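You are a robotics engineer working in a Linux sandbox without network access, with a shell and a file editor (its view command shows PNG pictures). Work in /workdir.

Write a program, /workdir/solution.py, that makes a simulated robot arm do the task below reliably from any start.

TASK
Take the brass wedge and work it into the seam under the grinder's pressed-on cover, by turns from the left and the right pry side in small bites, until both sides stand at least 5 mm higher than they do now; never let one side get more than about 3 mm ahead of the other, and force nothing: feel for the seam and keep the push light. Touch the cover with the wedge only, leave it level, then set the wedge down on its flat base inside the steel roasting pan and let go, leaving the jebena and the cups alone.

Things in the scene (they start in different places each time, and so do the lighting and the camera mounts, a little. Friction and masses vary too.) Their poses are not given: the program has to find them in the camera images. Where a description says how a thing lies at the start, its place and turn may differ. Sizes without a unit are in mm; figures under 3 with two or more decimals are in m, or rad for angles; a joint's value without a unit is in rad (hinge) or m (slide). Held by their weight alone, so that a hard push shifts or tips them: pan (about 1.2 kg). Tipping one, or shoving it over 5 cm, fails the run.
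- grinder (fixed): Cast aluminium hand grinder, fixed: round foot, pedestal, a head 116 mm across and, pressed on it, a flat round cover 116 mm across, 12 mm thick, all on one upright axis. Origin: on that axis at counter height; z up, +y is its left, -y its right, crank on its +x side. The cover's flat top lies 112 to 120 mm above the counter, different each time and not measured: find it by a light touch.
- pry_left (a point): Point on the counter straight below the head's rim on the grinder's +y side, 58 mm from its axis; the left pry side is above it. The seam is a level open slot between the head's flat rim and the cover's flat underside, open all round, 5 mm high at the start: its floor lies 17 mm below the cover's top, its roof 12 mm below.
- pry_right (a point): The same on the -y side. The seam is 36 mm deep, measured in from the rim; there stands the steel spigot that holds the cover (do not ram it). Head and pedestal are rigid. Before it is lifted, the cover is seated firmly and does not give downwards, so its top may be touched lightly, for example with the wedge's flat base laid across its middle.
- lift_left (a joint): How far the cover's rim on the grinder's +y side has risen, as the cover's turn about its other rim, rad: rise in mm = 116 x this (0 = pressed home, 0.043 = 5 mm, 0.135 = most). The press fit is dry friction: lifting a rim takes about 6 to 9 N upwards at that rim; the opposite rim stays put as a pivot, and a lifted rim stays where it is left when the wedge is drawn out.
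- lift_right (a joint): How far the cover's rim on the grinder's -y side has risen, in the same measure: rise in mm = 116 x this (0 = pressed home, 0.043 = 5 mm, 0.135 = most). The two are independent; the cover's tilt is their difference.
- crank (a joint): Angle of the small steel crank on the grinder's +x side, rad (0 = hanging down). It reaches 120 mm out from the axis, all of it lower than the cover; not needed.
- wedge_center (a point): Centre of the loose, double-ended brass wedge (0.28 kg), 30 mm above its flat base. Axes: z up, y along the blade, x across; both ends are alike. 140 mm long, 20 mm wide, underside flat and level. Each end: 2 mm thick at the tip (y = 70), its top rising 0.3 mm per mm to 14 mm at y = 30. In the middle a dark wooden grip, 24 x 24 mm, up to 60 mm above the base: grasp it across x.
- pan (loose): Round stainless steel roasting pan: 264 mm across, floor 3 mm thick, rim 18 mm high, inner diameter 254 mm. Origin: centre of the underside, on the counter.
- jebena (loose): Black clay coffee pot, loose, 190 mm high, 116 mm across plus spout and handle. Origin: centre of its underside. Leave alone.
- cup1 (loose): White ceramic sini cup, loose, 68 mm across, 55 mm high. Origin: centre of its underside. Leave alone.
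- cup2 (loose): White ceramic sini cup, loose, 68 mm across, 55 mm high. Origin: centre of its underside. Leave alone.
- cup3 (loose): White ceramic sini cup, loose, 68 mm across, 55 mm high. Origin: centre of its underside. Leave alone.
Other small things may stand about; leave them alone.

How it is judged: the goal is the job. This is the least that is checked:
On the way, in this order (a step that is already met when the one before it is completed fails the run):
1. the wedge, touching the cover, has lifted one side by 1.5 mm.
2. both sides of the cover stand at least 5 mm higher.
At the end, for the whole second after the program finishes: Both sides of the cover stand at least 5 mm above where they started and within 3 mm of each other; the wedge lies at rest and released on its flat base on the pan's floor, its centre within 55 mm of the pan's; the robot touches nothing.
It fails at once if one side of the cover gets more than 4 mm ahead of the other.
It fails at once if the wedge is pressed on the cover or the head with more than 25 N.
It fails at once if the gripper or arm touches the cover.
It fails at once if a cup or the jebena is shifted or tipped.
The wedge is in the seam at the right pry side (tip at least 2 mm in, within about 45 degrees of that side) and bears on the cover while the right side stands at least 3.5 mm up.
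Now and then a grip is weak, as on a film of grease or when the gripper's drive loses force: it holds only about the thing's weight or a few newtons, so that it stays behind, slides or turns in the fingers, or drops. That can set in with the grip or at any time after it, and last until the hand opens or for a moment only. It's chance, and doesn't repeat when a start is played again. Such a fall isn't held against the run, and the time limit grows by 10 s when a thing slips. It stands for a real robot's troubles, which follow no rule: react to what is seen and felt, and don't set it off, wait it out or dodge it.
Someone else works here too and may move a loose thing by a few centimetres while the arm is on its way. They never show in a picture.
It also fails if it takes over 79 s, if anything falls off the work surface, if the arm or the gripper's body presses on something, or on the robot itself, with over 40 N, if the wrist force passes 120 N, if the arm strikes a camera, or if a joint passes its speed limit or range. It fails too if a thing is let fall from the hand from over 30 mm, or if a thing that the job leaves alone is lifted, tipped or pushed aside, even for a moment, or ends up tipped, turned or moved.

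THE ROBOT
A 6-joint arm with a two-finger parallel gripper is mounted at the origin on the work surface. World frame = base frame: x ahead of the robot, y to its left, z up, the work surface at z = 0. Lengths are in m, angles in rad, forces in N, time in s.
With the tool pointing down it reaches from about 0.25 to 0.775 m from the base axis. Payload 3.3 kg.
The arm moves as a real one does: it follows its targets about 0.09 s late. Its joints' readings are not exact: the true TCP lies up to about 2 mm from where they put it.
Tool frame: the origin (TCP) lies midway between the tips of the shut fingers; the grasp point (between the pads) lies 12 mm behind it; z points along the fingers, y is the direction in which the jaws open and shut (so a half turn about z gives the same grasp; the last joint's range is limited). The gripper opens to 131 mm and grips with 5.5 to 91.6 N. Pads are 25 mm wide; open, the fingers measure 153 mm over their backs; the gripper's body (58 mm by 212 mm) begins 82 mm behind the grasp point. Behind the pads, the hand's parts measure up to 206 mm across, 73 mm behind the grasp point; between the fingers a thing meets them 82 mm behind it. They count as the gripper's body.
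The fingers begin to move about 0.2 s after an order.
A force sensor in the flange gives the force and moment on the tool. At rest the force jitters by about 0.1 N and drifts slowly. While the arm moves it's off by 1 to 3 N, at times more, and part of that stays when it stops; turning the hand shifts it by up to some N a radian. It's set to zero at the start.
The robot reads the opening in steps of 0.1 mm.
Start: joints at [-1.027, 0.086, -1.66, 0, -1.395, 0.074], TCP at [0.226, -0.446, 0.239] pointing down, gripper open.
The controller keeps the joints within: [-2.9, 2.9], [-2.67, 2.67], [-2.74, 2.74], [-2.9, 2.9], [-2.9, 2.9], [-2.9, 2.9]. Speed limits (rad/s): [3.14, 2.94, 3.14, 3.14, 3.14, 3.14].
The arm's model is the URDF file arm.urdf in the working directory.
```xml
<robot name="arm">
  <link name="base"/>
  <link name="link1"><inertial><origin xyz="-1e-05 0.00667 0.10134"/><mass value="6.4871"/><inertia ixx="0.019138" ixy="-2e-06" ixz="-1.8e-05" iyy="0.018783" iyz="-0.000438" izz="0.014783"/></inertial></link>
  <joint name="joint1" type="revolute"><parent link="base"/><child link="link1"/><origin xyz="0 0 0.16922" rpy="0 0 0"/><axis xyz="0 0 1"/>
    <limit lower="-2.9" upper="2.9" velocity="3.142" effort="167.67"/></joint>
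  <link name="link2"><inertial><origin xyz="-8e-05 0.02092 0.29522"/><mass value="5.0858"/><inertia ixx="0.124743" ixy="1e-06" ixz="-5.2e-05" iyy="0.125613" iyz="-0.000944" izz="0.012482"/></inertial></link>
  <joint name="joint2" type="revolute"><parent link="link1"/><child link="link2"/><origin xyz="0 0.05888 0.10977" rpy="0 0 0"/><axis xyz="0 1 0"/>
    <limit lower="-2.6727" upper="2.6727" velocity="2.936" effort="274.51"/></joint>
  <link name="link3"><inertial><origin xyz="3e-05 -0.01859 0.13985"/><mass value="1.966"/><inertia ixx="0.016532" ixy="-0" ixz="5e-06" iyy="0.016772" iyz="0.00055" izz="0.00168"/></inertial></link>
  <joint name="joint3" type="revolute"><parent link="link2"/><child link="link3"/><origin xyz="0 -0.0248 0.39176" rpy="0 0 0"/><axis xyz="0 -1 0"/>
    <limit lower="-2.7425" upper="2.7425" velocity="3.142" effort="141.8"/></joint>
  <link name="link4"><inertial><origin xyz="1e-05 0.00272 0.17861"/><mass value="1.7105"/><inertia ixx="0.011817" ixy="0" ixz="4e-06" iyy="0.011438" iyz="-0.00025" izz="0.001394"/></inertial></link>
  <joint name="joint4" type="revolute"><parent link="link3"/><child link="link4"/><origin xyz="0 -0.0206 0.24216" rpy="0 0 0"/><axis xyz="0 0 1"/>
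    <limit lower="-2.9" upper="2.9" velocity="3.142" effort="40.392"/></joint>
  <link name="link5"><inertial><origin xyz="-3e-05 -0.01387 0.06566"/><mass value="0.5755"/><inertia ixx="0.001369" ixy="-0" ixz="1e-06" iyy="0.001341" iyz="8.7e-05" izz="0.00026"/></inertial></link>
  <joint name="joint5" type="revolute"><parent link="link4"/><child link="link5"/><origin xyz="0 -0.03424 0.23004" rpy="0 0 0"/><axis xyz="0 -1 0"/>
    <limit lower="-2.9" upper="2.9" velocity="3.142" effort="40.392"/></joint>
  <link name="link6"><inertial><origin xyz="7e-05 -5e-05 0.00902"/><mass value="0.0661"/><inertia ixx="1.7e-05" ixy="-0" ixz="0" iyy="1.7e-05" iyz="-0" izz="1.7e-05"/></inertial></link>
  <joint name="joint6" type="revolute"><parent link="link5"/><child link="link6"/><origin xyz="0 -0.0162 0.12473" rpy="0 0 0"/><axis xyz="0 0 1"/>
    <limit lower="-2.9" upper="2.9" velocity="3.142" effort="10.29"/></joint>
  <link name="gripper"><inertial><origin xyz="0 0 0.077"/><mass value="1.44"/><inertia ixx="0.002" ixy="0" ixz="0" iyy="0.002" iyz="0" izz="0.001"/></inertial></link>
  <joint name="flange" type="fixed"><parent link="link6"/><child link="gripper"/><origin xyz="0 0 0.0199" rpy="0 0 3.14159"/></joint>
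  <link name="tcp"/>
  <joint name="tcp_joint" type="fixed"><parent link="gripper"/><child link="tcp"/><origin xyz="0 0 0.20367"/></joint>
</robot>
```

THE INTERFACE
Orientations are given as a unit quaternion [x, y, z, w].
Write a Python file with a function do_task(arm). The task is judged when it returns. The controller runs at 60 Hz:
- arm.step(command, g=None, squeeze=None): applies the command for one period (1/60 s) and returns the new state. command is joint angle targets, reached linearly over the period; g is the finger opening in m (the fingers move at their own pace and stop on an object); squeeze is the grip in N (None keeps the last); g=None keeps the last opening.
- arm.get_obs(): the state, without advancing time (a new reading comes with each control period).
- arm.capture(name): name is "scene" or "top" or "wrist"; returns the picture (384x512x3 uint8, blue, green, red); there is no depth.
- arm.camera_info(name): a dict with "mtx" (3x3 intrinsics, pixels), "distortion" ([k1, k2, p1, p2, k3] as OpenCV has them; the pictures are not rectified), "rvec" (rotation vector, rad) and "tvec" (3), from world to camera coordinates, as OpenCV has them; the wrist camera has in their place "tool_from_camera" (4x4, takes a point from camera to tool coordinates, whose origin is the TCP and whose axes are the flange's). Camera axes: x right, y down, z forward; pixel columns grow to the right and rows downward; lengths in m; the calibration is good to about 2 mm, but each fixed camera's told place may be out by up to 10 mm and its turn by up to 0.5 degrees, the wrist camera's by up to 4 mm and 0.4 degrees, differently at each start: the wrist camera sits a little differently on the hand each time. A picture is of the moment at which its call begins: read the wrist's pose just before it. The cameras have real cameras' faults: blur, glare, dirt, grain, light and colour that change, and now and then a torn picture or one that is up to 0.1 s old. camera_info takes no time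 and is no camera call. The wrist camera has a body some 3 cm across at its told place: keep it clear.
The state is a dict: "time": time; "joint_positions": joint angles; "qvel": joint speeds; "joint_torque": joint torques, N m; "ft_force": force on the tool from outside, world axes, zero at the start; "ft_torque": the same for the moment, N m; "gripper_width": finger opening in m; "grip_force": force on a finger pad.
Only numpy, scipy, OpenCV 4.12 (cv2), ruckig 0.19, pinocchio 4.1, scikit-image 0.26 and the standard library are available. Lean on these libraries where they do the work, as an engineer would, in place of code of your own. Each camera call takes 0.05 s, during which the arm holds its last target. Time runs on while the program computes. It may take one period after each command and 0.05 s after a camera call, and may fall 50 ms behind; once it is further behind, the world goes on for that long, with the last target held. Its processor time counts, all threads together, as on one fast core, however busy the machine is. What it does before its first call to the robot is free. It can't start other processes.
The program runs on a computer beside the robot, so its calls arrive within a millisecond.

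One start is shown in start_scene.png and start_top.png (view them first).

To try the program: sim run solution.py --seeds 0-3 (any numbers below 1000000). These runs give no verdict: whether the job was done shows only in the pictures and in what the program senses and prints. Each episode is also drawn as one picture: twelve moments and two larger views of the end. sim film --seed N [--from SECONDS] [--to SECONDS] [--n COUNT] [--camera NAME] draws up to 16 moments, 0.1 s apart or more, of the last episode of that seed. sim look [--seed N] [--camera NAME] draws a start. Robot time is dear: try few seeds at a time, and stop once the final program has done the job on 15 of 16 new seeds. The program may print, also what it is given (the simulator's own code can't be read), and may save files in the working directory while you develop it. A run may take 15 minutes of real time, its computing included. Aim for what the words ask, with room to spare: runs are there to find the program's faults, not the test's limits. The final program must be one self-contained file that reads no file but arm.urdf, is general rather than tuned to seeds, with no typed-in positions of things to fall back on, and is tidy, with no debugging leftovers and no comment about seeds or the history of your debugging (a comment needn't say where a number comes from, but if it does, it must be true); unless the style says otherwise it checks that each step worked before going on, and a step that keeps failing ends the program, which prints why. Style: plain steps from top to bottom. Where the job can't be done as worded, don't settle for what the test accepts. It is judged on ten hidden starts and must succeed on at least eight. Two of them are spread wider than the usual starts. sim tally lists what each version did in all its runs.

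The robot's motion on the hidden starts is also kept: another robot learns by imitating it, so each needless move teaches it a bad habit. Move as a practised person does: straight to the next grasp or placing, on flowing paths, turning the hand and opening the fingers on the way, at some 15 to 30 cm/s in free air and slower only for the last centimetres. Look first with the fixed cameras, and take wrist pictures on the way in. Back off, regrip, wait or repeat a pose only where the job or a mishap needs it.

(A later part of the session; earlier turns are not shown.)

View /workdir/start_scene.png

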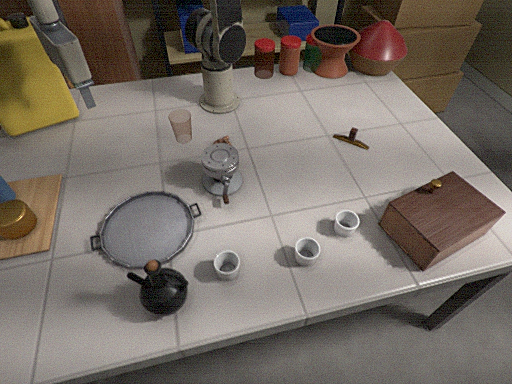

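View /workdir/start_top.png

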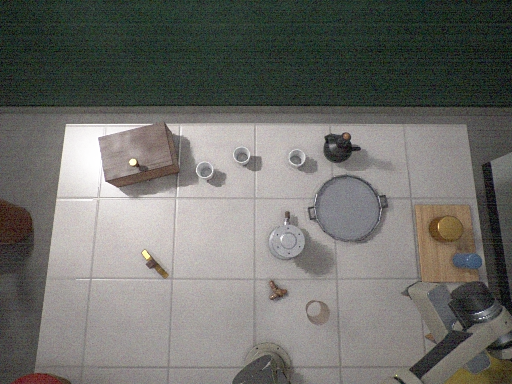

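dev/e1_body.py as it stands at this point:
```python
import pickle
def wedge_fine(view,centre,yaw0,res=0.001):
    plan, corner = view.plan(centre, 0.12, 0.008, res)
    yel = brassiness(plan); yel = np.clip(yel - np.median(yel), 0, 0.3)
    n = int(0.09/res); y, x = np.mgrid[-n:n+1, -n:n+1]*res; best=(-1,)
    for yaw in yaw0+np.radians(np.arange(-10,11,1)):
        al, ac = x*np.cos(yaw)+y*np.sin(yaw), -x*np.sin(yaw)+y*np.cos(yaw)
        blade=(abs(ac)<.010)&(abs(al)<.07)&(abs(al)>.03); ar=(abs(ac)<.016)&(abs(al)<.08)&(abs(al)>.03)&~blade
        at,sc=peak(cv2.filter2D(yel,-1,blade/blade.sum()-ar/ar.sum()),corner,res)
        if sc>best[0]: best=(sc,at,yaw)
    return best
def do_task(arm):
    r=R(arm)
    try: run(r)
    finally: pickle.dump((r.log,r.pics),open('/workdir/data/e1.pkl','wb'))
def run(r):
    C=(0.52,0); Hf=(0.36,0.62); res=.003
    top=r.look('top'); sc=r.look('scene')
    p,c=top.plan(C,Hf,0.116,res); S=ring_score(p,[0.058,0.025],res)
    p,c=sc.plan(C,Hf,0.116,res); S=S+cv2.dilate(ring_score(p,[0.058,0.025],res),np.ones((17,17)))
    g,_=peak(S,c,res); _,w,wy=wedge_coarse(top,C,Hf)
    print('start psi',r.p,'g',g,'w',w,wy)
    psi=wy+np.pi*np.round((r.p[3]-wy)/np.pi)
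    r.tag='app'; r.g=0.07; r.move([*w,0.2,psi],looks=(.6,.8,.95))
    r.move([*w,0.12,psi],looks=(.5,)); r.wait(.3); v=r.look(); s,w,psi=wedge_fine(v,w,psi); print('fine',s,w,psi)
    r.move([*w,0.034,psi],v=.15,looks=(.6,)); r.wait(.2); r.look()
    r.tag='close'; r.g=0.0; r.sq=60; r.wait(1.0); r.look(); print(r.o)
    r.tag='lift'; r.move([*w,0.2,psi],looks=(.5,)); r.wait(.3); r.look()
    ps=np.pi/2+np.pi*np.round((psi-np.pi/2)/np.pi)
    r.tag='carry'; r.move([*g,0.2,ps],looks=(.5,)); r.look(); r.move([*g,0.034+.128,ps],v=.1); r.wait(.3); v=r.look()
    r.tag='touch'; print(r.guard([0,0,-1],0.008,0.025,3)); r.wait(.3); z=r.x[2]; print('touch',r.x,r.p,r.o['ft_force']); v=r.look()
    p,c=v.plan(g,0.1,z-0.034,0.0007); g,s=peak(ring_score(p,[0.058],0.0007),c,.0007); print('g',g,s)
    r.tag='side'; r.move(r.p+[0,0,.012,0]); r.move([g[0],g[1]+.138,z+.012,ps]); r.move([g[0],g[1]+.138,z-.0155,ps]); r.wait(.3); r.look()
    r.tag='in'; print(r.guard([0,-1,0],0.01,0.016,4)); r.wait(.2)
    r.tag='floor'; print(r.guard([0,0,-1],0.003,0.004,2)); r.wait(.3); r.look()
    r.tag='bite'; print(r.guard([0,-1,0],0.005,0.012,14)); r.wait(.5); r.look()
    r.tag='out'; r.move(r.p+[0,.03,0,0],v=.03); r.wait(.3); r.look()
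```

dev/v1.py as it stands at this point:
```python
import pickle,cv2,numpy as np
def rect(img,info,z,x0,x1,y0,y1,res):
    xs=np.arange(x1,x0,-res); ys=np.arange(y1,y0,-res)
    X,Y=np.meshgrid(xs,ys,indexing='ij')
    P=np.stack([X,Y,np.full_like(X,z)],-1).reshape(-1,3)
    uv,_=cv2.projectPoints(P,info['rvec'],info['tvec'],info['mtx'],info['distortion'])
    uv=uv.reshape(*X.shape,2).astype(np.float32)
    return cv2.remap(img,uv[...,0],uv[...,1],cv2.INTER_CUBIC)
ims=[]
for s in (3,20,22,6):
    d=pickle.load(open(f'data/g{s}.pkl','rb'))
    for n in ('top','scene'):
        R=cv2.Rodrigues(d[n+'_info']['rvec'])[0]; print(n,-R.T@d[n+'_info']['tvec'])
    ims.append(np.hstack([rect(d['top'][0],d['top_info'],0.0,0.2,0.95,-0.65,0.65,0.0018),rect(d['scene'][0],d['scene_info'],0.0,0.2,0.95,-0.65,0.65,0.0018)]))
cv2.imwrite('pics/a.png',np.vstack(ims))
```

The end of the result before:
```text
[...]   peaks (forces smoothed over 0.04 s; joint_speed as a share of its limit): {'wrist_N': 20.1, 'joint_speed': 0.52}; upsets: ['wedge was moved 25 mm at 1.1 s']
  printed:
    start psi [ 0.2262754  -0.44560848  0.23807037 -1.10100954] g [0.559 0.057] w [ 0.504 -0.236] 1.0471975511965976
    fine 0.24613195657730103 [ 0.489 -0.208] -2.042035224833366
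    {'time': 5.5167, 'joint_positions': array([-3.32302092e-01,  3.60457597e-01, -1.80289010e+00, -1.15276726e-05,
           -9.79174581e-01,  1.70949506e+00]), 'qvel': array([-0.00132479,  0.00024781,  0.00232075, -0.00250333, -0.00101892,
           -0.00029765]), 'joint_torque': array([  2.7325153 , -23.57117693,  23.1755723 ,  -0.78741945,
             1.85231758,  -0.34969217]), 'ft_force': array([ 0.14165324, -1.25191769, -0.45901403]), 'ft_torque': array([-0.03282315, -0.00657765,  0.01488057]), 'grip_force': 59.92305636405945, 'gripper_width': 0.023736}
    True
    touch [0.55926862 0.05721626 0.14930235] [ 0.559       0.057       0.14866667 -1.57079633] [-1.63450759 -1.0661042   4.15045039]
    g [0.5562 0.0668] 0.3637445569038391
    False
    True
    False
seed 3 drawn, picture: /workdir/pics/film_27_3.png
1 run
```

```bash
cd /workdir; python -c "import matplotlib; print(matplotlib.__version__)"; cat > dev/p1.py <<'E'
import pickle,cv2,numpy as np
log,pics=pickle.load(open('data/e1.pkl','rb'))
ims=[]
for tag,n,t,im,info,T,o in pics:
    if n=='wrist':
        im=im.copy(); cv2.putText(im,f'{tag} {t:.1f}',(5,375),0,.6,(0,255,255),1); ims.append(im)
while len(ims)%4: ims.append(ims[0]*0)
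cv2.imwrite('pics/a.png',np.vstack([np.hstack(ims[i:i+4]) for i in range(0,len(ims),4)]))
np.set_printoptions(precision=2,suppress=True,linewidth=200)
for i,(tag,t,p,T,o) in enumerate(log):
    if i%6==0 or (tag in('floor',)) : print(tag,'%.2f'%t,p[:3]*1e3,(T[:3,3]-p[:3])*1e3,o['ft_force'],o['ft_torque'],'%.1f %.1f'%(o['grip_force'],o['gripper_width']*1e3))
E
python dev/p1.py
```

View /workdir/pics/a.png

View /workdir/pics/film_27_3.png

```text
app 0.28 [ 226.28 -445.61  238.07] [-0.01 -0.   -0.  ] [-0.13 -0.19 -0.17] [ 0.01 -0.   -0.  ] 0.0 131.2
app 0.38 [ 227.33 -444.82  237.93] [-1.06 -0.79  0.15] [-0.11  0.3   0.16] [-0.   -0.    0.01] 0.0 131.2
app 0.48 [ 232.88 -440.62  237.16] [-5.61 -4.35  0.94] [-0.71 -1.51  0.19] [-0.07  0.06  0.01] 0.0 130.3
app 0.58 [ 244.73 -431.68  235.54] [-11.3   -8.36   1.82] [-1.73 -0.54  0.11] [-0.07  0.08  0.  ] 0.0 113.2
app 0.68 [ 262.73 -418.1   233.07] [-16.53 -12.33   2.49] [-0.95 -0.89 -0.05] [-0.07  0.09  0.01] 0.0 90.5
app 0.78 [ 284.41 -401.73  230.1 ] [-19.47 -14.54   2.97] [-1.07 -0.58 -1.28] [-0.03  0.05  0.  ] 0.0 73.1
app 0.88 [ 306.63 -384.97  227.06] [-19.68 -14.66   3.15] [ 0.18  0.26 -0.43] [-0.02  0.    0.  ] 0.0 70.4
app 0.98 [ 328.84 -368.2   224.01] [-19.39 -14.51   4.03] [ 0.44 -0.55 -0.96] [-0.   -0.01  0.01] 0.0 70.1
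app 1.08 [ 351.06 -351.43  220.97] [-19.24 -14.48   5.76] [ 0.37 -1.44 -1.16] [-0.02 -0.01 -0.  ] 0.0 70.0
app 1.18 [ 373.27 -334.66  217.92] [-20.46 -13.41   4.48] [ 0.3  -1.54 -0.85] [0.   0.   0.01] 0.0 70.0
app 1.28 [ 395.49 -317.9   214.87] [-21.32 -12.9    3.38] [ 0.65 -1.2  -0.89] [ 0.   -0.    0.02] 0.0 70.0
app 1.43 [ 428.82 -292.74  210.31] [-24.23 -15.34   4.  ] [ 0.37 -0.87  0.65] [-0.01  0.04  0.01] 0.0 70.0
app 1.53 [ 451.03 -275.98  207.26] [-21.26 -13.66   3.86] [ 0.54 -2.08 -0.51] [ 0.   -0.05  0.01] 0.0 70.0
app 1.68 [ 481.3  -253.13  203.11] [-21.8  -13.64   3.66] [ 1.27 -0.96  0.23] [ 0.03  0.03 -0.  ] 0.0 70.0
app 1.83 [ 499.24 -239.59  200.65] [-11.56  -6.88   2.01] [ 1.65 -1.59 -0.61] [ 0.07 -0.13  0.07] 0.0 70.0
app 1.93 [ 503.46 -236.41  200.07] [-6.23 -2.53  1.08] [ 1.6  -1.52 -0.52] [ 0.06 -0.1   0.01] 0.0 70.0
app 2.03 [ 504. -236.  200.] [-2.29  0.12  0.55] [ 0.75 -1.47 -0.8 ] [ 0.02 -0.08  0.01] 0.0 70.0
app 2.13 [ 504.   -236.    199.17] [-1.65  0.16  1.34] [-0.01 -2.06 -0.7 ] [-0.02  0.    0.02] 0.0 70.0
app 2.23 [ 504.   -236.    193.39] [-0.35 -0.33  6.59] [-0.35 -1.41  0.14] [-0.01  0.03  0.01] 0.0 70.0
app 2.33 [ 504.   -236.    179.92] [ 2.54 -1.46 15.34] [ 1.02 -1.48  1.53] [-0.03 -0.04  0.  ] 0.0 70.0
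app 2.43 [ 504.   -236.    161.22] [ 2.24 -1.34 18.53] [ 0.82 -2.11  1.4 ] [-0.01 -0.    0.  ] 0.0 70.0
app 2.58 [ 504.   -236.    134.15] [ 0.56 -0.69 17.94] [ 0.57 -1.95 -0.08] [-0.02  0.    0.  ] 0.0 70.0
app 2.68 [ 504.   -236.    123.57] [ 0.26 -0.58  8.85] [ 0.51 -1.86 -2.48] [-0.01 -0.    0.  ] 0.0 70.0
app 2.78 [ 504.  -236.   120.2] [-1.02 -0.08  1.22] [ 0.35 -2.05 -1.62] [-0.03  0.01  0.02] 0.0 70.0
app 2.88 [ 504. -236.  120.] [-0.37 -0.34 -0.44] [ 0.68 -2.38  0.66] [-0.04 -0.04  0.01] 0.0 70.0
app 2.98 [ 504. -236.  120.] [-0.11 -0.21 -0.45] [ 0.58 -2.14  0.09] [-0.03 -0.02  0.01] 0.0 70.0
app 3.08 [ 504. -236.  120.] [-0.01 -0.07 -0.46] [ 0.54 -1.82 -0.3 ] [-0.01 -0.01  0.02] 0.0 70.0
app 3.33 [ 503.99 -235.99  119.97] [ 0.05 -0.   -0.44] [ 0.68 -1.99 -0.05] [-0.03 -0.02  0.02] 0.0 70.0
app 3.43 [ 503.68 -235.4   118.15] [ 0.52 -0.62  1.35] [ 0.48 -2.15  0.21] [-0.02 -0.    0.01] 0.0 70.0
app 3.53 [ 502.33 -232.89  110.45] [ 2.04 -2.55  7.07] [ 0.64 -2.22  0.72] [-0.05 -0.03  0.02] 0.0 70.0
app 3.63 [ 500.08 -228.69   97.54] [ 3.31 -4.14 12.72] [ 1.05 -2.53  0.27] [-0.05 -0.03  0.01] 0.0 70.0
app 3.73 [ 497.63 -224.11   83.47] [ 2.85 -4.03 13.58] [ 0.82 -1.79  0.79] [-0.01 -0.01  0.01] 0.0 70.0
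app 3.83 [ 495.18 -219.53   69.4 ] [ 1.94 -3.56 12.47] [ 0.7  -1.28 -0.54] [-0.01  0.    0.01] 0.0 70.0
app 3.98 [ 491.54 -212.75   48.59] [ 2.34 -4.2  14.17] [ 0.68 -2.9   1.31] [-0.06 -0.02  0.01] 0.0 70.0
app 4.08 [ 489.73 -209.37   38.21] [ 1.7  -2.64  9.23] [-0.01 -1.23 -0.6 ] [0. 0. 0.] 0.0 70.0
app 4.18 [ 489.06 -208.11   34.33] [-0.75 -0.29  2.37] [ 0.46 -0.95 -2.18] [0.03 0.03 0.01] 0.0 70.0
app 4.28 [ 489. -208.   34.] [-0.82  0.42 -0.42] [ 0.42 -1.31 -0.45] [-0.01 -0.01  0.02] 0.0 70.0
app 4.38 [ 489. -208.   34.] [-0.53  0.33 -0.43] [ 0.25 -1.81 -0.16] [-0.02 -0.01  0.02] 0.0 70.0
close 4.53 [ 489. -208.   34.] [-0.55  0.34 -0.44] [-0.11 -1.88 -0.04] [-0.01  0.    0.01] 0.0 70.0
close 4.63 [ 489. -208.   34.] [-0.55  0.34 -0.45] [ 0.04 -1.82 -0.33] [-0.02 -0.01  0.02] 0.0 70.0
close 4.73 [ 489. -208.   34.] [-0.55  0.34 -0.45] [-0.09 -1.79 -0.06] [-0.02 -0.    0.01] 0.0 69.1
close 4.83 [ 489. -208.   34.] [-0.54  0.33 -0.44] [ 0.16 -1.76 -0.32] [-0.02  0.    0.01] 0.0 52.0
close 4.93 [ 489. -208.   34.] [-0.52  0.34 -0.43] [ 0.07 -1.78 -0.22] [-0.01 -0.    0.01] 0.0 29.4
close 5.03 [ 489. -208.   34.] [-0.48  0.31 -0.44] [ 0.34 -1.68 -0.53] [-0.03 -0.01  0.  ] 59.9 23.7
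close 5.13 [ 489. -208.   34.] [-0.48  0.31 -0.45] [ 0.34 -1.99 -0.45] [-0.04 -0.02  0.01] 59.9 23.7
close 5.23 [ 489. -208.   34.] [-0.47  0.3  -0.43] [ 0.28 -1.67 -0.55] [-0.02 -0.02  0.01] 59.9 23.7
close 5.33 [ 489. -208.   34.] [-0.46  0.3  -0.44] [ 0.49 -1.63 -0.39] [-0.03 -0.02  0.  ] 59.9 23.7
close 5.43 [ 489. -208.   34.] [-0.47  0.31 -0.44] [ 0.16 -1.77 -0.4 ] [-0.02 -0.02  0.01] 59.9 23.7
lift 5.58 [ 489. -208.   34.] [-0.45  0.31 -0.44] [ 0.1  -1.55 -3.25] [0.   0.01 0.01] 59.9 23.7
lift 5.68 [ 489.   -208.     35.32] [-0.36  0.27 -1.69] [ 0.03 -1.63 -3.39] [-0.    0.01  0.01] 59.9 23.7
lift 5.78 [ 489.   -208.     42.32] [ 0.39  0.03 -8.04] [ 1.25 -2.12 -4.6 ] [-0.04 -0.1   0.01] 59.9 23.7
lift 5.88 [ 489.   -208.     57.26] [ -0.81   0.44 -16.19] [-0.35 -0.54 -5.9 ] [0.   0.02 0.02] 59.9 23.7
lift 5.98 [ 489.   -208.     79.94] [ -0.99   0.5  -21.88] [ 0.04 -1.13 -4.51] [-0.01 -0.    0.01] 59.9 23.7
lift 6.08 [ 489.   -208.    107.27] [ -0.29   0.25 -24.63] [ 0.32 -1.86 -5.23] [-0.01 -0.02  0.01] 59.9 23.7
lift 6.23 [ 489.   -208.    148.93] [  1.9   -0.49 -26.8 ] [ 1.85 -2.48 -7.67] [-0.09 -0.31  0.02] 59.9 23.7
lift 6.33 [ 489.   -208.    172.89] [ -0.28   0.25 -21.83] [-1.1  -1.14 -3.68] [0.03 0.13 0.01] 59.9 23.7
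lift 6.43 [ 489.   -208.    189.39] [  1.98  -0.52 -12.12] [ 1.05 -1.98 -1.92] [-0.03 -0.05  0.02] 59.9 23.7
lift 6.53 [ 489.   -208.    197.89] [ 2.13 -0.58 -5.03] [-0.1  -1.46 -1.43] [-0.01 -0.    0.  ] 59.9 23.7
lift 6.63 [ 489.   -208.    199.96] [ 1.34 -0.31 -0.78] [ 1.05 -0.89 -2.26] [-0.   -0.    0.01] 59.9 23.7
lift 6.73 [ 489. -208.  200.] [ 0.49 -0.02 -0.23] [ 0.61 -1.4  -3.3 ] [-0.01  0.01  0.02] 59.9 23.7
lift 6.83 [ 489. -208.  200.] [ 0.27  0.07 -0.26] [ 0.14 -1.52 -3.16] [-0.01 -0.01  0.01] 59.9 23.7
lift 6.93 [ 489. -208.  200.] [ 0.18  0.11 -0.25] [ 0.57 -1.46 -3.19] [-0.02  0.    0.01] 59.9 23.7
carry 7.08 [ 489.03 -207.9   200.  ] [ 0.07  0.03 -0.25] [ 0.41 -1.67 -3.43] [-0.01  0.    0.01] 59.9 23.7
carry 7.18 [ 489.72 -205.28  200.  ] [-0.66 -2.57 -0.25] [ 0.49 -1.63 -3.57] [-0.03  0.01  0.02] 59.9 23.7
carry 7.28 [ 492.17 -196.    200.  ] [-1.99 -9.35  0.09] [ 0.01 -3.74 -3.75] [-0.17  0.07  0.01] 59.9 23.7
carry 7.38 [ 496.67 -178.98  200.  ] [ -2.73 -16.1    1.31] [ 0.08 -3.46 -3.28] [-0.2   0.01  0.01] 59.9 23.7
carry 7.48 [ 502.99 -155.04  200.  ] [ -4.49 -21.11   1.35] [ 0.33 -2.69 -3.45] [-0.13  0.03  0.01] 59.9 23.7
carry 7.58 [ 510.1  -128.14  200.  ] [ -5.39 -23.01   1.33] [ 0.33 -2.4  -3.77] [-0.07  0.02  0.01] 59.9 23.7
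carry 7.68 [ 517.25 -101.07  200.  ] [ -5.46 -22.67   1.44] [-0.61 -1.83 -3.76] [0.   0.   0.01] 59.9 23.7
carry 7.78 [524.4 -74.  200. ] [ -6.69 -22.21   1.47] [-0.53 -2.38 -3.32] [0.01 0.05 0.01] 59.9 23.7
carry 7.93 [535.12 -33.39 200.  ] [ -8.13 -25.75   2.05] [-0.71 -1.24 -2.6 ] [-0.03  0.05  0.01] 59.9 23.7
carry 8.03 [542.27  -6.33 200.  ] [ -6.83 -22.5    2.3 ] [ 0.42 -1.44 -3.37] [ 0.05 -0.03  0.01] 59.9 23.7
carry 8.13 [549.05  19.32 200.  ] [ -6.51 -20.87   2.2 ] [ 0.   -1.99 -3.42] [0.03 0.01 0.01] 59.9 23.7
carry 8.23 [554.32  39.3  200.  ] [ -5.2  -15.95   2.12] [ 0.12  0.31 -3.02] [ 0.12 -0.03  0.01] 59.9 23.7
carry 8.33 [557.57  51.59 200.  ] [-3.3  -9.2   1.98] [ 1.1   0.14 -3.45] [ 0.16 -0.03  0.02] 59.9 23.7
carry 8.43 [558.85  56.43 200.  ] [-1.42 -3.04  1.48] [ 0.76  0.09 -2.98] [ 0.15 -0.04  0.  ] 59.9 23.7
carry 8.53 [559.  57. 200.] [-0.4  -0.09  0.7 ] [ 0.56 -0.35 -3.73] [ 0.08 -0.02  0.01] 59.9 23.7
carry 8.68 [559.    57.   199.17] [-0.44 -0.04  1.17] [ 0.21 -0.46 -3.64] [ 0.   -0.    0.01] 59.9 23.7
carry 8.78 [559.    57.   193.67] [-0.51 -0.03  6.15] [ 0.17 -0.6  -3.09] [0.   0.   0.01] 59.9 23.7
carry 8.88 [559.    57.   184.14] [ 1.36  0.27 11.41] [ 0.74 -1.38 -1.98] [ 0.   -0.07  0.  ] 59.9 23.7
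carry 8.98 [559.    57.   174.15] [ 1.03  0.22 10.24] [ 1.61 -1.57 -3.21] [ 0.   -0.01  0.01] 59.9 23.7
carry 9.08 [559.    57.   165.58] [-0.33 -0.    6.82] [ 0.56 -0.09 -4.02] [-0.    0.02  0.01] 59.9 23.7
carry 9.18 [559.    57.   162.21] [-0.81 -0.09  1.57] [ 0.46 -1.02 -4.6 ] [ 0.   -0.01  0.01] 59.9 23.7
carry 9.28 [559.  57. 162.] [-0.8  -0.09 -0.92] [ 0.12 -1.12 -3.87] [-0.    0.02 -0.  ] 59.9 23.7
carry 9.38 [559.  57. 162.] [-0.51 -0.05 -0.9 ] [ 0.15 -0.91 -3.57] [-0.01  0.    0.01] 59.9 23.7
carry 9.48 [559.  57. 162.] [-0.46 -0.03 -0.89] [-0.14 -0.91 -3.04] [-0.02  0.    0.  ] 59.9 23.7
touch 9.63 [559.    57.   161.73] [-0.4  -0.02 -0.62] [-0.04 -0.81 -3.18] [-0.01  0.   -0.  ] 59.9 23.7
touch 9.73 [559.    57.   160.93] [-0.1   0.02  0.17] [ 0.2  -1.02 -3.06] [-0.01 -0.    0.01] 59.9 23.7
touch 9.83 [559.    57.   160.13] [0.48 0.12 0.95] [ 0.12 -1.04 -3.23] [-0.01  0.    0.01] 59.9 23.7
touch 9.93 [559.    57.   159.33] [0.72 0.16 1.46] [ 0.   -1.26 -2.73] [-0.01 -0.01  0.01] 59.9 23.7
touch 10.03 [559.    57.   158.53] [0.45 0.12 1.52] [ 0.17 -0.44 -3.38] [ 0.    0.01 -0.  ] 59.9 23.7
touch 10.13 [559.    57.   157.73] [0.34 0.11 1.69] [-0.04 -0.88 -2.83] [-0.01  0.01  0.01] 59.9 23.7
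touch 10.23 [559.    57.   156.93] [0.33 0.1  1.76] [ 0.27 -1.33 -3.12] [-0.01  0.02  0.01] 59.9 23.7
touch 10.33 [559.    57.   156.13] [0.21 0.08 1.35] [ 0.37 -0.97 -3.35] [-0.01  0.01  0.  ] 59.9 23.7
touch 10.43 [559.    57.   155.33] [0.08 0.07 0.95] [-0.28 -0.62 -3.63] [-0.01 -0.   -0.01] 59.9 23.7
touch 10.53 [559.    57.   154.53] [0.03 0.05 0.76] [ 0.19 -0.68 -3.02] [-0.01 -0.    0.  ] 59.9 23.7
touch 10.63 [559.    57.   153.73] [0.02 0.05 0.7 ] [-0.1  -0.55 -3.3 ] [-0.02  0.01  0.  ] 59.9 23.7
touch 10.73 [559.    57.   152.93] [0.02 0.04 0.69] [ 0.59 -0.96 -3.65] [ 0.   -0.    0.01] 59.9 23.7
touch 10.83 [559.    57.   152.13] [0.02 0.05 0.67] [ 0.13 -0.6  -3.12] [-0.   -0.    0.01] 59.9 23.7
touch 10.93 [559.    57.   151.33] [0.01 0.08 0.67] [ 0.43 -0.91 -3.01] [-0.01  0.    0.  ] 59.9 23.7
touch 11.03 [559.    57.   150.53] [-0.02  0.19  0.63] [ 0.25 -0.83 -3.17] [-0.  0.  0.] 59.9 23.7
touch 11.13 [559.    57.   149.73] [-0.02  0.18  0.64] [ 0.72 -0.76 -3.27] [-0.    0.    0.02] 59.9 23.7
touch 11.23 [559.    57.   148.93] [-0.02  0.2   0.63] [ 0.22 -1.27 -3.1 ] [-0.01 -0.    0.01] 59.9 23.7
touch 11.33 [559.    57.   148.67] [0.07 0.19 0.65] [-0.83 -1.07  3.89] [-0.04  0.37  0.  ] 59.9 23.7
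touch 11.43 [559.    57.   148.67] [0.09 0.2  0.65] [-1.47 -1.26  4.11] [-0.09  0.5   0.02] 59.9 23.7
touch 11.53 [559.    57.   148.67] [0.26 0.21 0.65] [-1.55 -1.04  4.14] [-0.06  0.47  0.01] 59.9 23.7
side 11.68 [559.    57.   148.91] [0.28 0.22 0.32] [-1.22 -1.21  5.56] [-0.07  0.42  0.  ] 59.9 23.7
side 11.78 [559.    57.   152.16] [ 0.29  0.22 -2.92] [-1.44 -1.41  5.74] [-0.07  0.42  0.02] 59.9 23.7
side 11.88 [559.    57.   157.59] [-0.04  0.18 -8.26] [ 1.83 -0.49 -0.71] [ 0.05 -0.22  0.  ] 59.9 23.7
side 11.98 [559.   57.  160.5] [-2.39 -0.21 -8.79] [ 0.07 -0.64 -4.56] [-0.02  0.08 -0.  ] 59.9 23.7
side 12.08 [559.    57.03 160.67] [-1.09 -0.02 -4.25] [ 0.46 -0.84 -3.11] [ 0.   -0.03  0.  ] 59.9 23.7
side 12.18 [558.96  58.97 160.68] [-0.22 -1.83 -1.96] [ 0.23 -0.92 -3.19] [ 0.   -0.02  0.02] 59.9 23.7
side 12.28 [558.81  67.26 160.71] [-0.11 -8.9  -1.3 ] [ 0.29 -2.56 -3.54] [-0.19  0.    0.01] 59.9 23.7
side 12.38 [558.5   83.52 160.78] [  0.32 -15.97   0.05] [ 0.38 -2.34 -3.54] [-0.2 -0.   0. ] 59.9 23.7
side 12.48 [558.05 107.3  160.88] [  1.05 -21.27   2.39] [ 0.76 -2.24 -3.21] [-0.15  0.    0.01] 59.9 23.7
side 12.58 [557.52 134.92 161.  ] [  1.32 -23.71   3.21] [ 0.4  -1.61 -4.02] [-0.07  0.    0.01] 59.9 23.7
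side 12.68 [557.01 161.94 161.12] [  1.21 -22.59   3.16] [ 0.56 -0.2  -3.04] [-0.    0.01  0.  ] 59.9 23.7
side 12.78 [556.6  183.77 161.21] [  1.08 -17.52   3.05] [ 0.12  0.13 -3.38] [0.11 0.02 0.01] 59.9 23.7
side 12.88 [556.33 197.74 161.27] [  0.97 -10.35   2.91] [ 0.73  0.68 -3.75] [0.16 0.02 0.01] 59.9 23.7
side 12.98 [556.22 203.85 161.3 ] [ 0.65 -3.72  2.17] [ 0.75  0.68 -3.38] [0.16 0.01 0.01] 59.9 23.7
side 13.08 [556.2 204.8 161.3] [ 0.26 -0.09  1.06] [ 0.23 -0.12 -3.56] [0.09 0.01 0.01] 59.9 23.7
side 13.18 [556.2  204.8  160.82] [0.01 0.09 1.05] [ 0.3  -1.06 -3.28] [-0.    0.02  0.  ] 59.9 23.7
side 13.28 [556.2 204.8 156.3] [-0.02  0.07  5.34] [ 0.24 -1.46 -2.81] [-0.01  0.01  0.  ] 59.9 23.7
side 13.38 [556.2  204.8  147.25] [ 1.    0.53 10.99] [ 1.03 -1.33 -1.22] [ 0.01 -0.03  0.01] 59.9 23.7
side 13.48 [556.2  204.8  138.34] [1.19 0.59 9.56] [ 1.34 -0.79 -2.88] [ 0.   -0.03  0.01] 59.9 23.7
side 13.58 [556.2  204.8  134.18] [-0.56 -0.16  2.88] [-0.14 -1.11 -5.78] [-0.01  0.01  0.01] 59.9 23.7
side 13.68 [556.2 204.8 133.8] [-1.11 -0.4  -1.16] [ 0.38 -0.94 -3.92] [-0.02  0.02  0.  ] 59.9 23.7
side 13.78 [556.2 204.8 133.8] [-0.71 -0.24 -1.18] [ 0.23 -1.04 -2.69] [ 0.   -0.02 -0.  ] 59.9 23.7
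side 13.88 [556.2 204.8 133.8] [-0.63 -0.21 -1.2 ] [ 0.29 -0.58 -2.99] [-0.   -0.01  0.  ] 59.9 23.7
in 14.03 [556.2  204.63 133.8 ] [-0.55  0.02 -1.19] [ 0.03 -0.91 -2.89] [ 0.   -0.01  0.01] 59.9 23.7
in 14.13 [556.2  203.63 133.8 ] [-0.5   1.04 -1.21] [ 0.19 -0.72 -3.17] [-0.  0. -0.] 59.9 23.7
in 14.23 [556.2  202.63 133.8 ] [-0.38  2.09 -1.2 ] [ 0.45 -0.6  -3.46] [-0.   -0.01  0.01] 59.9 23.7
in 14.33 [556.2  201.63 133.8 ] [-0.27  2.62 -0.86] [ 0.21 -0.22 -2.94] [ 0.03 -0.    0.  ] 59.9 23.7
in 14.43 [556.2  200.63 133.8 ] [-0.29  2.17 -0.48] [ 0.78 -0.61 -3.18] [-0.01  0.    0.01] 59.9 23.7
in 14.53 [556.2  199.63 133.8 ] [-0.2   1.62 -0.19] [-0.03 -0.51 -3.39] [-0.01  0.    0.  ] 59.9 23.7
in 14.63 [556.2  198.63 133.8 ] [-0.09  1.25 -0.06] [-0.18 -0.69 -3.52] [-0.    0.01 -0.01] 59.9 23.7
in 14.73 [556.2  197.63 133.8 ] [-0.05  1.02 -0.02] [-0.11 -0.28 -3.28] [ 0.    0.01 -0.  ] 59.9 23.7
in 14.83 [556.2  196.63 133.8 ] [-0.02  0.9  -0.03] [-0.33 -0.84 -3.48] [-0.01  0.    0.01] 59.9 23.7
in 14.93 [556.2  195.63 133.8 ] [-0.02  0.86 -0.02] [ 0.07 -0.72 -3.34] [ 0.01 -0.    0.  ] 59.9 23.7
in 15.03 [556.2  194.63 133.8 ] [-0.03  0.86 -0.02] [-0.01 -0.8  -3.91] [-0.  0.  0.] 59.9 23.7
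in 15.13 [556.2  193.63 133.8 ] [-0.02  0.85 -0.02] [ 0.16 -0.59 -3.44] [-0.01  0.01  0.  ] 59.9 23.7
in 15.23 [556.2  192.63 133.8 ] [-0.03  0.84 -0.03] [ 0.05 -1.04 -3.53] [-0.    0.01  0.01] 59.9 23.7
in 15.33 [556.2  191.63 133.8 ] [-0.03  0.86 -0.01] [ 0.48 -0.6  -3.52] [0. 0. 0.] 59.9 23.7
in 15.43 [556.2  190.63 133.8 ] [-0.03  0.85 -0.01] [ 0.55 -0.84 -3.42] [-0.01  0.    0.01] 59.9 23.7
in 15.53 [556.2  189.63 133.8 ] [-0.03  0.86 -0.01] [ 0.62 -0.98 -3.64] [-0.01 -0.    0.02] 59.9 23.7
in 15.63 [556.2 188.8 133.8] [-0.02  0.67  0.  ] [ 0.72 -0.54 -3.07] [-0.  0. -0.] 59.9 23.7
in 15.73 [556.2 188.8 133.8] [-0.05 -0.    0.  ] [ 0.94 -0.88 -3.44] [-0.02  0.    0.02] 59.9 23.7
floor 15.83 [556.2  188.8  133.75] [-0.03 -0.03  0.07] [ 1.18 -0.79 -3.38] [-0.   -0.01  0.01] 59.9 23.7
floor 15.85 [556.2 188.8 133.7] [-0.03 -0.04  0.11] [ 0.82 -0.49 -3.15] [ 0.   -0.    0.02] 59.9 23.7
floor 15.87 [556.2  188.8  133.65] [-0.02 -0.03  0.16] [ 0.88 -0.53 -3.46] [-0.01 -0.    0.01] 59.9 23.7
floor 15.88 [556.2 188.8 133.6] [-0.03 -0.04  0.21] [ 0.87 -0.63 -3.32] [ 0.   -0.    0.01] 59.9 23.7
floor 15.90 [556.2  188.8  133.55] [-0.01 -0.03  0.26] [ 0.42 -0.58 -3.34] [-0.01  0.    0.01] 59.9 23.7
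floor 15.92 [556.2 188.8 133.5] [ 0.02 -0.03  0.31] [ 0.9  -0.68 -3.41] [-0.01 -0.    0.01] 59.9 23.7
floor 15.93 [556.2  188.8  133.45] [ 0.03 -0.01  0.36] [ 0.63 -0.69 -2.93] [-0.01 -0.01  0.01] 59.9 23.7
floor 15.95 [556.2 188.8 133.4] [0.06 0.01 0.4 ] [ 0.87 -0.63 -3.13] [-0.01 -0.    0.02] 59.9 23.7
floor 15.97 [556.2  188.8  133.35] [0.09 0.02 0.47] [ 0.67 -0.79 -3.3 ] [-0. -0.  0.] 59.9 23.7
floor 15.98 [556.2 188.8 133.3] [0.14 0.04 0.52] [ 1.01 -1.06 -3.11] [-0.01 -0.    0.01] 59.9 23.7
floor 16.00 [556.2  188.8  133.25] [0.17 0.04 0.58] [ 1.07 -0.84 -3.25] [-0.01 -0.01  0.01] 59.9 23.7
floor 16.02 [556.2 188.8 133.2] [0.18 0.06 0.6 ] [ 0.67 -0.9  -3.32] [-0.   -0.    0.01] 59.9 23.7
floor 16.03 [556.2  188.8  133.15] [0.23 0.07 0.66] [ 0.8  -0.64 -3.15] [ 0.   -0.03  0.01] 59.9 23.7
floor 16.05 [556.2 188.8 133.1] [0.23 0.07 0.67] [ 0.98 -0.8  -3.43] [-0.01 -0.01  0.02] 59.9 23.7
floor 16.07 [556.2  188.8  133.05] [0.22 0.06 0.69] [ 0.64 -0.59 -3.56] [ 0. -0.  0.] 59.9 23.7
floor 16.08 [556.2 188.8 133. ] [0.21 0.05 0.7 ] [ 0.81 -0.56 -3.57] [-0.   -0.01 -0.  ] 59.9 23.7
floor 16.10 [556.2  188.8  132.95] [0.17 0.04 0.67] [ 1.01 -0.58 -3.53] [-0.02 -0.01  0.01] 59.9 23.7
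floor 16.12 [556.2 188.8 132.9] [0.16 0.04 0.7 ] [ 0.55 -0.73 -3.33] [-0.01  0.01  0.02] 59.9 23.7
floor 16.13 [556.2  188.8  132.85] [0.12 0.03 0.69] [ 0.89 -0.87 -3.29] [-0.02  0.01  0.  ] 59.9 23.7
floor 16.15 [556.2 188.8 132.8] [0.11 0.03 0.7 ] [ 0.88 -0.7  -3.37] [-0.01  0.   -0.01] 59.9 23.7
floor 16.17 [556.2  188.8  132.75] [0.09 0.02 0.69] [ 0.74 -0.69 -3.31] [-0.    0.    0.02] 59.9 23.7
floor 16.18 [556.2 188.8 132.7] [0.08 0.01 0.71] [ 0.79 -1.11 -3.3 ] [-0.01  0.    0.01] 59.9 23.7
floor 16.20 [556.2  188.8  132.65] [ 0.09 -0.01  0.74] [ 0.66 -0.82 -3.28] [-0.01 -0.    0.  ] 59.9 23.7
floor 16.22 [556.2 188.8 132.6] [0.09 0.01 0.75] [ 0.42 -0.81 -3.11] [-0.01  0.01  0.01] 59.9 23.7
floor 16.23 [556.2  188.8  132.55] [0.08 0.01 0.78] [ 0.94 -0.92 -3.02] [-0.01 -0.    0.  ] 59.9 23.7
floor 16.25 [556.2 188.8 132.5] [0.1  0.02 0.81] [ 0.67 -0.79 -3.2 ] [-0.01  0.    0.  ] 59.9 23.7
floor 16.27 [556.2  188.8  132.45] [0.11 0.02 0.83] [ 0.67 -0.72 -2.93] [-0.    0.01  0.01] 59.9 23.7
floor 16.28 [556.2 188.8 132.4] [0.12 0.02 0.86] [ 0.79 -0.84 -3.  ] [-0.01 -0.01  0.  ] 59.9 23.7
floor 16.30 [556.2  188.8  132.35] [0.13 0.03 0.89] [ 0.9  -0.89 -2.96] [-0.01  0.    0.01] 59.9 23.7
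floor 16.32 [556.2 188.8 132.3] [0.14 0.04 0.93] [ 0.56 -0.63 -3.05] [ 0. -0.  0.] 59.9 23.7
floor 16.33 [556.2  188.8  132.25] [0.16 0.04 0.96] [ 0.73 -0.86 -3.12] [-0.01 -0.01  0.01] 59.9 23.7
floor 16.35 [556.2 188.8 132.2] [0.15 0.04 0.96] [ 0.83 -0.68 -3.28] [-0.01  0.    0.01] 59.9 23.7
floor 16.37 [556.2  188.8  132.15] [0.17 0.06 1.02] [ 0.54 -0.71 -3.14] [-0.01 -0.   -0.01] 59.9 23.7
floor 16.38 [556.2 188.8 132.1] [0.18 0.06 1.05] [ 0.77 -0.84 -3.32] [-0.01 -0.    0.  ] 59.9 23.7
floor 16.40 [556.2  188.8  132.05] [0.19 0.06 1.06] [ 0.36 -1.08 -3.11] [-0. -0.  0.] 59.9 23.7
floor 16.42 [556.2 188.8 132. ] [0.19 0.06 1.1 ] [ 0.25 -0.81 -3.  ] [-0.    0.01  0.01] 59.9 23.7
floor 16.43 [556.2  188.8  131.95] [0.19 0.06 1.12] [ 0.19 -0.61 -2.9 ] [-0.01  0.    0.01] 59.9 23.7
floor 16.45 [556.2 188.8 131.9] [0.22 0.06 1.14] [ 0.6  -0.82 -2.99] [0. 0. 0.] 59.9 23.7
floor 16.47 [556.2  188.8  131.85] [0.2  0.06 1.17] [ 0.43 -0.69 -3.01] [-0.01 -0.    0.01] 59.9 23.7
floor 16.48 [556.2 188.8 131.8] [0.23 0.07 1.21] [ 0.75 -0.76 -3.04] [0.   0.01 0.01] 59.9 23.7
floor 16.50 [556.2  188.8  131.75] [0.22 0.07 1.22] [ 0.48 -0.87 -3.05] [-0.    0.01  0.01] 59.9 23.7
floor 16.52 [556.2 188.8 131.7] [0.24 0.06 1.25] [ 0.39 -0.77 -3.27] [-0.    0.01  0.  ] 59.9 23.7
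floor 16.53 [556.2  188.8  131.65] [0.23 0.08 1.29] [ 0.46 -0.77 -3.22] [-0.    0.    0.01] 59.9 23.7
floor 16.55 [556.2 188.8 131.6] [0.23 0.07 1.29] [ 0.56 -0.88 -3.23] [-0.02  0.01  0.  ] 59.9 23.7
floor 16.57 [556.2  188.8  131.55] [0.26 0.09 1.34] [ 0.65 -0.63 -3.04] [-0.01 -0.   -0.  ] 59.9 23.7
floor 16.58 [556.2 188.8 131.5] [0.26 0.08 1.36] [ 0.19 -0.73 -3.37] [-0.01  0.01  0.02] 59.9 23.7
floor 16.60 [556.2  188.8  131.45] [0.27 0.09 1.4 ] [ 0.16 -0.56 -3.53] [ 0.    0.01 -0.  ] 59.9 23.7
floor 16.62 [556.2 188.8 131.4] [0.28 0.09 1.41] [ 0.39 -0.81 -3.23] [-0.01  0.   -0.  ] 59.9 23.7
floor 16.63 [556.2  188.8  131.35] [0.29 0.09 1.44] [ 0.38 -0.77 -3.1 ] [-0.    0.   -0.01] 59.9 23.7
floor 16.65 [556.2 188.8 131.3] [0.28 0.09 1.46] [ 0.36 -0.76 -3.09] [-0.    0.01  0.  ] 59.9 23.7
floor 16.67 [556.2  188.8  131.25] [0.29 0.1  1.49] [ 0.4  -0.75 -2.99] [-0.01  0.01  0.  ] 59.9 23.7
floor 16.68 [556.2 188.8 131.2] [0.28 0.09 1.51] [ 0.45 -0.96 -3.31] [-0.01  0.    0.01] 59.9 23.7
floor 16.70 [556.2  188.8  131.15] [0.31 0.11 1.55] [ 0.38 -0.79 -2.96] [-0.    0.   -0.01] 59.9 23.7
floor 16.72 [556.2 188.8 131.1] [0.31 0.1  1.56] [ 0.47 -0.9  -3.25] [-0.01  0.01 -0.01] 59.9 23.7
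floor 16.73 [556.2  188.8  131.05] [0.32 0.1  1.6 ] [ 0.28 -0.88 -3.57] [-0.01  0.    0.01] 59.9 23.7
floor 16.75 [556.2 188.8 131. ] [0.31 0.1  1.62] [ 0.36 -0.93 -3.3 ] [-0.01 -0.   -0.  ] 59.9 23.7
floor 16.77 [556.2  188.8  130.95] [0.33 0.11 1.66] [ 0.27 -0.81 -3.2 ] [0.   0.01 0.01] 59.9 23.7
floor 16.78 [556.2 188.8 130.9] [0.34 0.12 1.66] [ 0.4  -0.74 -2.95] [-0.02  0.02 -0.  ] 59.9 23.7
floor 16.80 [556.2  188.8  130.85] [0.33 0.11 1.65] [ 0.44 -0.64 -2.9 ] [-0.03  0.01  0.  ] 59.9 23.7
floor 16.82 [556.2 188.8 130.8] [0.35 0.12 1.64] [-0.06 -0.77 -1.66] [-0.05  0.04 -0.  ] 59.9 23.7
floor 16.83 [556.2  188.8  130.75] [0.35 0.11 1.63] [ 0.19 -0.33 -0.87] [-0.08  0.05 -0.01] 59.9 23.7
floor 16.85 [556.2  188.8  130.75] [0.37 0.13 1.58] [ 0.15 -0.32  0.01] [-0.09  0.05 -0.01] 59.9 23.7
floor 16.87 [556.2  188.8  130.75] [0.38 0.12 1.51] [0.04 0.03 0.94] [-0.12  0.06 -0.  ] 59.9 23.7
floor 16.88 [556.2  188.8  130.75] [0.4  0.14 1.46] [-0.02  0.08  1.86] [-0.15  0.08 -0.01] 59.9 23.7
floor 16.90 [556.2  188.8  130.75] [0.41 0.14 1.41] [0.14 0.46 2.99] [-0.14  0.09 -0.02] 59.9 23.7
floor 16.92 [556.2  188.8  130.75] [0.43 0.1  1.37] [-0.23  0.68  3.67] [-0.16  0.09 -0.02] 59.9 23.7
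floor 16.93 [556.2  188.8  130.75] [0.46 0.06 1.35] [0.12 0.76 4.13] [-0.18  0.08 -0.02] 59.9 23.7
floor 16.95 [556.2  188.8  130.75] [0.47 0.02 1.31] [-0.18  0.88  4.61] [-0.19  0.09 -0.01] 59.9 23.7
floor 16.97 [556.2  188.8  130.75] [ 0.47 -0.02  1.26] [-0.01  0.59  4.87] [-0.2   0.08 -0.01] 59.9 23.7
floor 16.98 [556.2  188.8  130.75] [ 0.49 -0.02  1.25] [-0.04  0.67  5.24] [-0.21  0.08 -0.01] 59.9 23.7
floor 17.00 [556.2  188.8  130.75] [ 0.5  -0.04  1.22] [0.04 0.99 5.85] [-0.21  0.09 -0.01] 59.9 23.7
floor 17.02 [556.2  188.8  130.75] [ 0.51 -0.05  1.2 ] [0.1  1.09 6.23] [-0.21  0.08 -0.01] 59.9 23.7
floor 17.03 [556.2  188.8  130.75] [ 0.52 -0.07  1.19] [0.18 1.22 6.36] [-0.22  0.08 -0.01] 59.9 23.7
floor 17.05 [556.2  188.8  130.75] [ 0.51 -0.08  1.15] [-0.01  1.25  6.6 ] [-0.22  0.09 -0.01] 59.9 23.7
floor 17.07 [556.2  188.8  130.75] [ 0.52 -0.07  1.16] [-0.01  1.23  6.6 ] [-0.23  0.08 -0.01] 59.9 23.7
floor 17.08 [556.2  188.8  130.75] [ 0.52 -0.07  1.15] [0.2  1.35 6.73] [-0.21  0.09 -0.02] 59.9 23.7
floor 17.10 [556.2  188.8  130.75] [ 0.5  -0.07  1.14] [0.13 1.03 6.59] [-0.21  0.09 -0.  ] 59.9 23.7
floor 17.12 [556.2  188.8  130.75] [ 0.52 -0.08  1.15] [0.32 0.99 6.5 ] [-0.23  0.08 -0.02] 59.9 23.7
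floor 17.13 [556.2  188.8  130.75] [ 0.52 -0.07  1.15] [-0.18  1.18  6.55] [-0.21  0.09 -0.01] 59.9 23.7
bite 17.28 [556.2  188.3  130.75] [0.51 0.43 1.15] [-0.08  0.98  6.47] [-0.22  0.11 -0.02] 59.9 23.7
bite 17.38 [556.2  187.8  130.75] [0.5  0.92 1.15] [-0.79  1.16  6.88] [-0.2   0.25 -0.06] 59.9 23.7
bite 17.48 [556.2  187.3  130.75] [0.56 1.28 1.14] [-0.17  1.09  6.85] [-0.21  0.12 -0.03] 59.9 23.7
bite 17.58 [556.2  186.8  130.75] [0.73 1.33 1.16] [0.06 1.17 6.81] [-0.23  0.09 -0.01] 59.9 23.7
bite 17.68 [556.2  186.3  130.75] [0.88 1.4  1.04] [0.25 1.71 9.58] [-0.27  0.1  -0.02] 59.9 23.7
bite 17.78 [556.2  185.8  130.75] [1.   1.49 0.99] [ 0.28  2.06 10.47] [-0.28  0.1  -0.01] 59.9 23.7
bite 17.88 [556.2  185.3  130.75] [1.11 1.58 0.92] [ 0.41  2.43 11.68] [-0.28  0.12 -0.01] 59.9 23.7
bite 17.98 [556.2  184.8  130.75] [1.24 1.54 0.85] [ 0.24  2.42 13.12] [-0.3   0.12 -0.01] 59.9 23.7
bite 18.08 [556.2  184.3  130.75] [1.35 1.6  0.79] [ 0.37  2.78 14.77] [-0.31  0.13 -0.01] 59.9 23.7
bite 18.18 [556.2  183.8  130.75] [1.45 1.68 0.73] [ 0.45  2.64 15.97] [-0.33  0.12 -0.02] 59.9 23.7
bite 18.28 [556.2  183.3  130.75] [1.52 1.73 0.58] [ 0.64  3.12 16.65] [-0.29  0.09 -0.  ] 59.9 23.7
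bite 18.38 [556.2  182.8  130.75] [1.53 1.76 0.4 ] [ 0.93  3.12 17.48] [-0.24  0.1  -0.01] 60.0 23.7
bite 18.48 [556.2  182.3  130.75] [1.56 1.81 0.27] [ 0.77  3.73 17.65] [-0.19  0.09 -0.01] 60.0 23.7
bite 18.58 [556.2  181.8  130.75] [1.57 1.86 0.11] [ 0.8   3.66 17.82] [-0.14  0.08 -0.01] 60.0 23.7
bite 18.68 [556.2  181.3  130.75] [1.6  1.91 0.21] [ 0.81  4.3  16.81] [-0.03  0.03  0.01] 60.0 23.7
bite 18.78 [556.2  180.8  130.75] [1.61 2.02 0.21] [ 0.33  5.18 17.03] [ 0.19  0.18 -0.03] 60.0 23.7
bite 18.88 [556.2  180.3  130.75] [1.67 2.2  0.26] [ 0.41  6.48 16.99] [ 0.44  0.18 -0.04] 60.0 23.7
bite 18.98 [556.2  179.8  130.75] [1.73 2.4  0.31] [-0.09  7.68 17.41] [ 0.75  0.22 -0.04] 60.0 23.7
bite 19.08 [556.2  179.3  130.75] [1.79 2.63 0.36] [-0.21  8.65 17.29] [ 1.07  0.25 -0.06] 60.0 23.7
bite 19.18 [556.2  178.8  130.75] [1.84 2.84 0.38] [-0.31  9.06 17.18] [ 1.23  0.23 -0.04] 60.0 23.7
bite 19.28 [556.2  178.3  130.75] [1.92 2.93 0.41] [ 0.02  9.13 17.13] [ 1.23  0.16 -0.02] 60.0 23.7
bite 19.38 [556.2  177.8  130.75] [1.96 2.95 0.42] [ 0.2   9.02 17.14] [ 1.24  0.13 -0.01] 60.0 23.7
bite 19.48 [556.2  177.3  130.75] [2.02 2.96 0.45] [ 0.32  9.05 17.05] [ 1.24  0.1  -0.01] 60.0 23.7
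bite 19.58 [556.2  176.8  130.75] [2.05 2.97 0.48] [ 0.46  9.2  16.94] [ 1.25  0.09 -0.01] 60.0 23.7
bite 19.68 [556.2  176.8  130.75] [2.06 2.56 0.49] [ 0.61  9.12 17.33] [ 1.24  0.06 -0.01] 60.0 23.7
bite 19.78 [556.2  176.8  130.75] [2.06 2.52 0.47] [ 0.58  9.11 17.01] [ 1.26  0.07 -0.01] 60.0 23.7
bite 19.88 [556.2  176.8  130.75] [2.07 2.49 0.48] [ 0.57  9.14 16.92] [ 1.26  0.07 -0.01] 60.0 23.7
bite 19.98 [556.2  176.8  130.75] [2.07 2.53 0.48] [ 0.37  9.38 17.07] [ 1.26  0.08 -0.  ] 60.0 23.7
bite 20.08 [556.2  176.8  130.75] [2.07 2.51 0.49] [ 0.37  9.32 17.39] [ 1.26  0.07 -0.01] 60.0 23.7
out 20.23 [556.2  177.61 130.75] [2.07 1.69 0.48] [ 0.56  9.29 17.24] [ 1.26  0.07 -0.01] 60.0 23.7
out 20.33 [556.2  180.48 130.75] [ 2.08 -1.16  0.49] [ 0.84  9.25 17.08] [ 1.25 -0.07  0.03] 60.0 23.7
out 20.43 [556.2  183.48 130.75] [ 2.06 -4.09  0.47] [ 4.58  0.05 10.53] [-0.67 -1.    0.27] 60.0 23.7
out 20.53 [556.2  186.48 130.75] [ 1.71 -6.35  0.24] [ 1.14 -3.49 10.69] [-1.53 -0.11  0.06] 60.0 23.7
out 20.63 [556.2  189.48 130.75] [ 1.56 -7.01  0.07] [ 0.2  -3.66 12.11] [-1.69  0.14 -0.01] 60.0 23.7
out 20.73 [556.2  192.48 130.75] [ 1.79 -6.94  0.05] [-0.64 -3.76 11.76] [-1.63  0.15 -0.01] 60.0 23.7
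out 20.83 [556.2  195.48 130.75] [ 2.03 -6.84 -0.03] [ 0.18 -3.42 11.04] [-1.58  0.11 -0.  ] 60.0 23.7
out 20.93 [556.2  198.48 130.75] [ 2.05 -6.78 -0.12] [ 0.85 -3.42  9.99] [-1.48  0.05  0.02] 60.0 23.7
out 21.03 [556.2  201.48 130.75] [ 1.39 -6.79 -1.25] [ 0.53 -0.82 -3.04] [-0.    0.03  0.01] 60.0 23.7
out 21.13 [556.2  204.48 130.75] [ 0.04 -6.05 -2.28] [ 0.4  -1.02 -3.57] [-0.03  0.03  0.  ] 60.0 23.7
out 21.23 [556.2  206.66 130.75] [ 0.09 -3.72 -1.57] [ 0.62 -0.55 -3.37] [0.03 0.   0.  ] 60.0 23.7
out 21.33 [556.2  206.8  130.75] [ 0.31 -0.88 -0.75] [ 0.5  -0.59 -3.56] [ 0.05 -0.01  0.  ] 60.0 23.7
out 21.43 [556.2  206.8  130.75] [ 0.12 -0.35 -0.52] [ 0.71 -0.93 -3.5 ] [0.   0.   0.01] 60.0 23.7
out 21.53 [556.2  206.8  130.75] [-0.05 -0.34 -0.54] [ 0.57 -1.25 -3.53] [-0.   -0.01  0.02] 60.0 23.7
Traceback (most recent call last):
  File "<string>", line 1, in <module>
    import matplotlib; print(matplotlib.__version__)
    ^^^^^^^^^^^^^^^^^
ModuleNotFoundError: No module named 'matplotlib'
```

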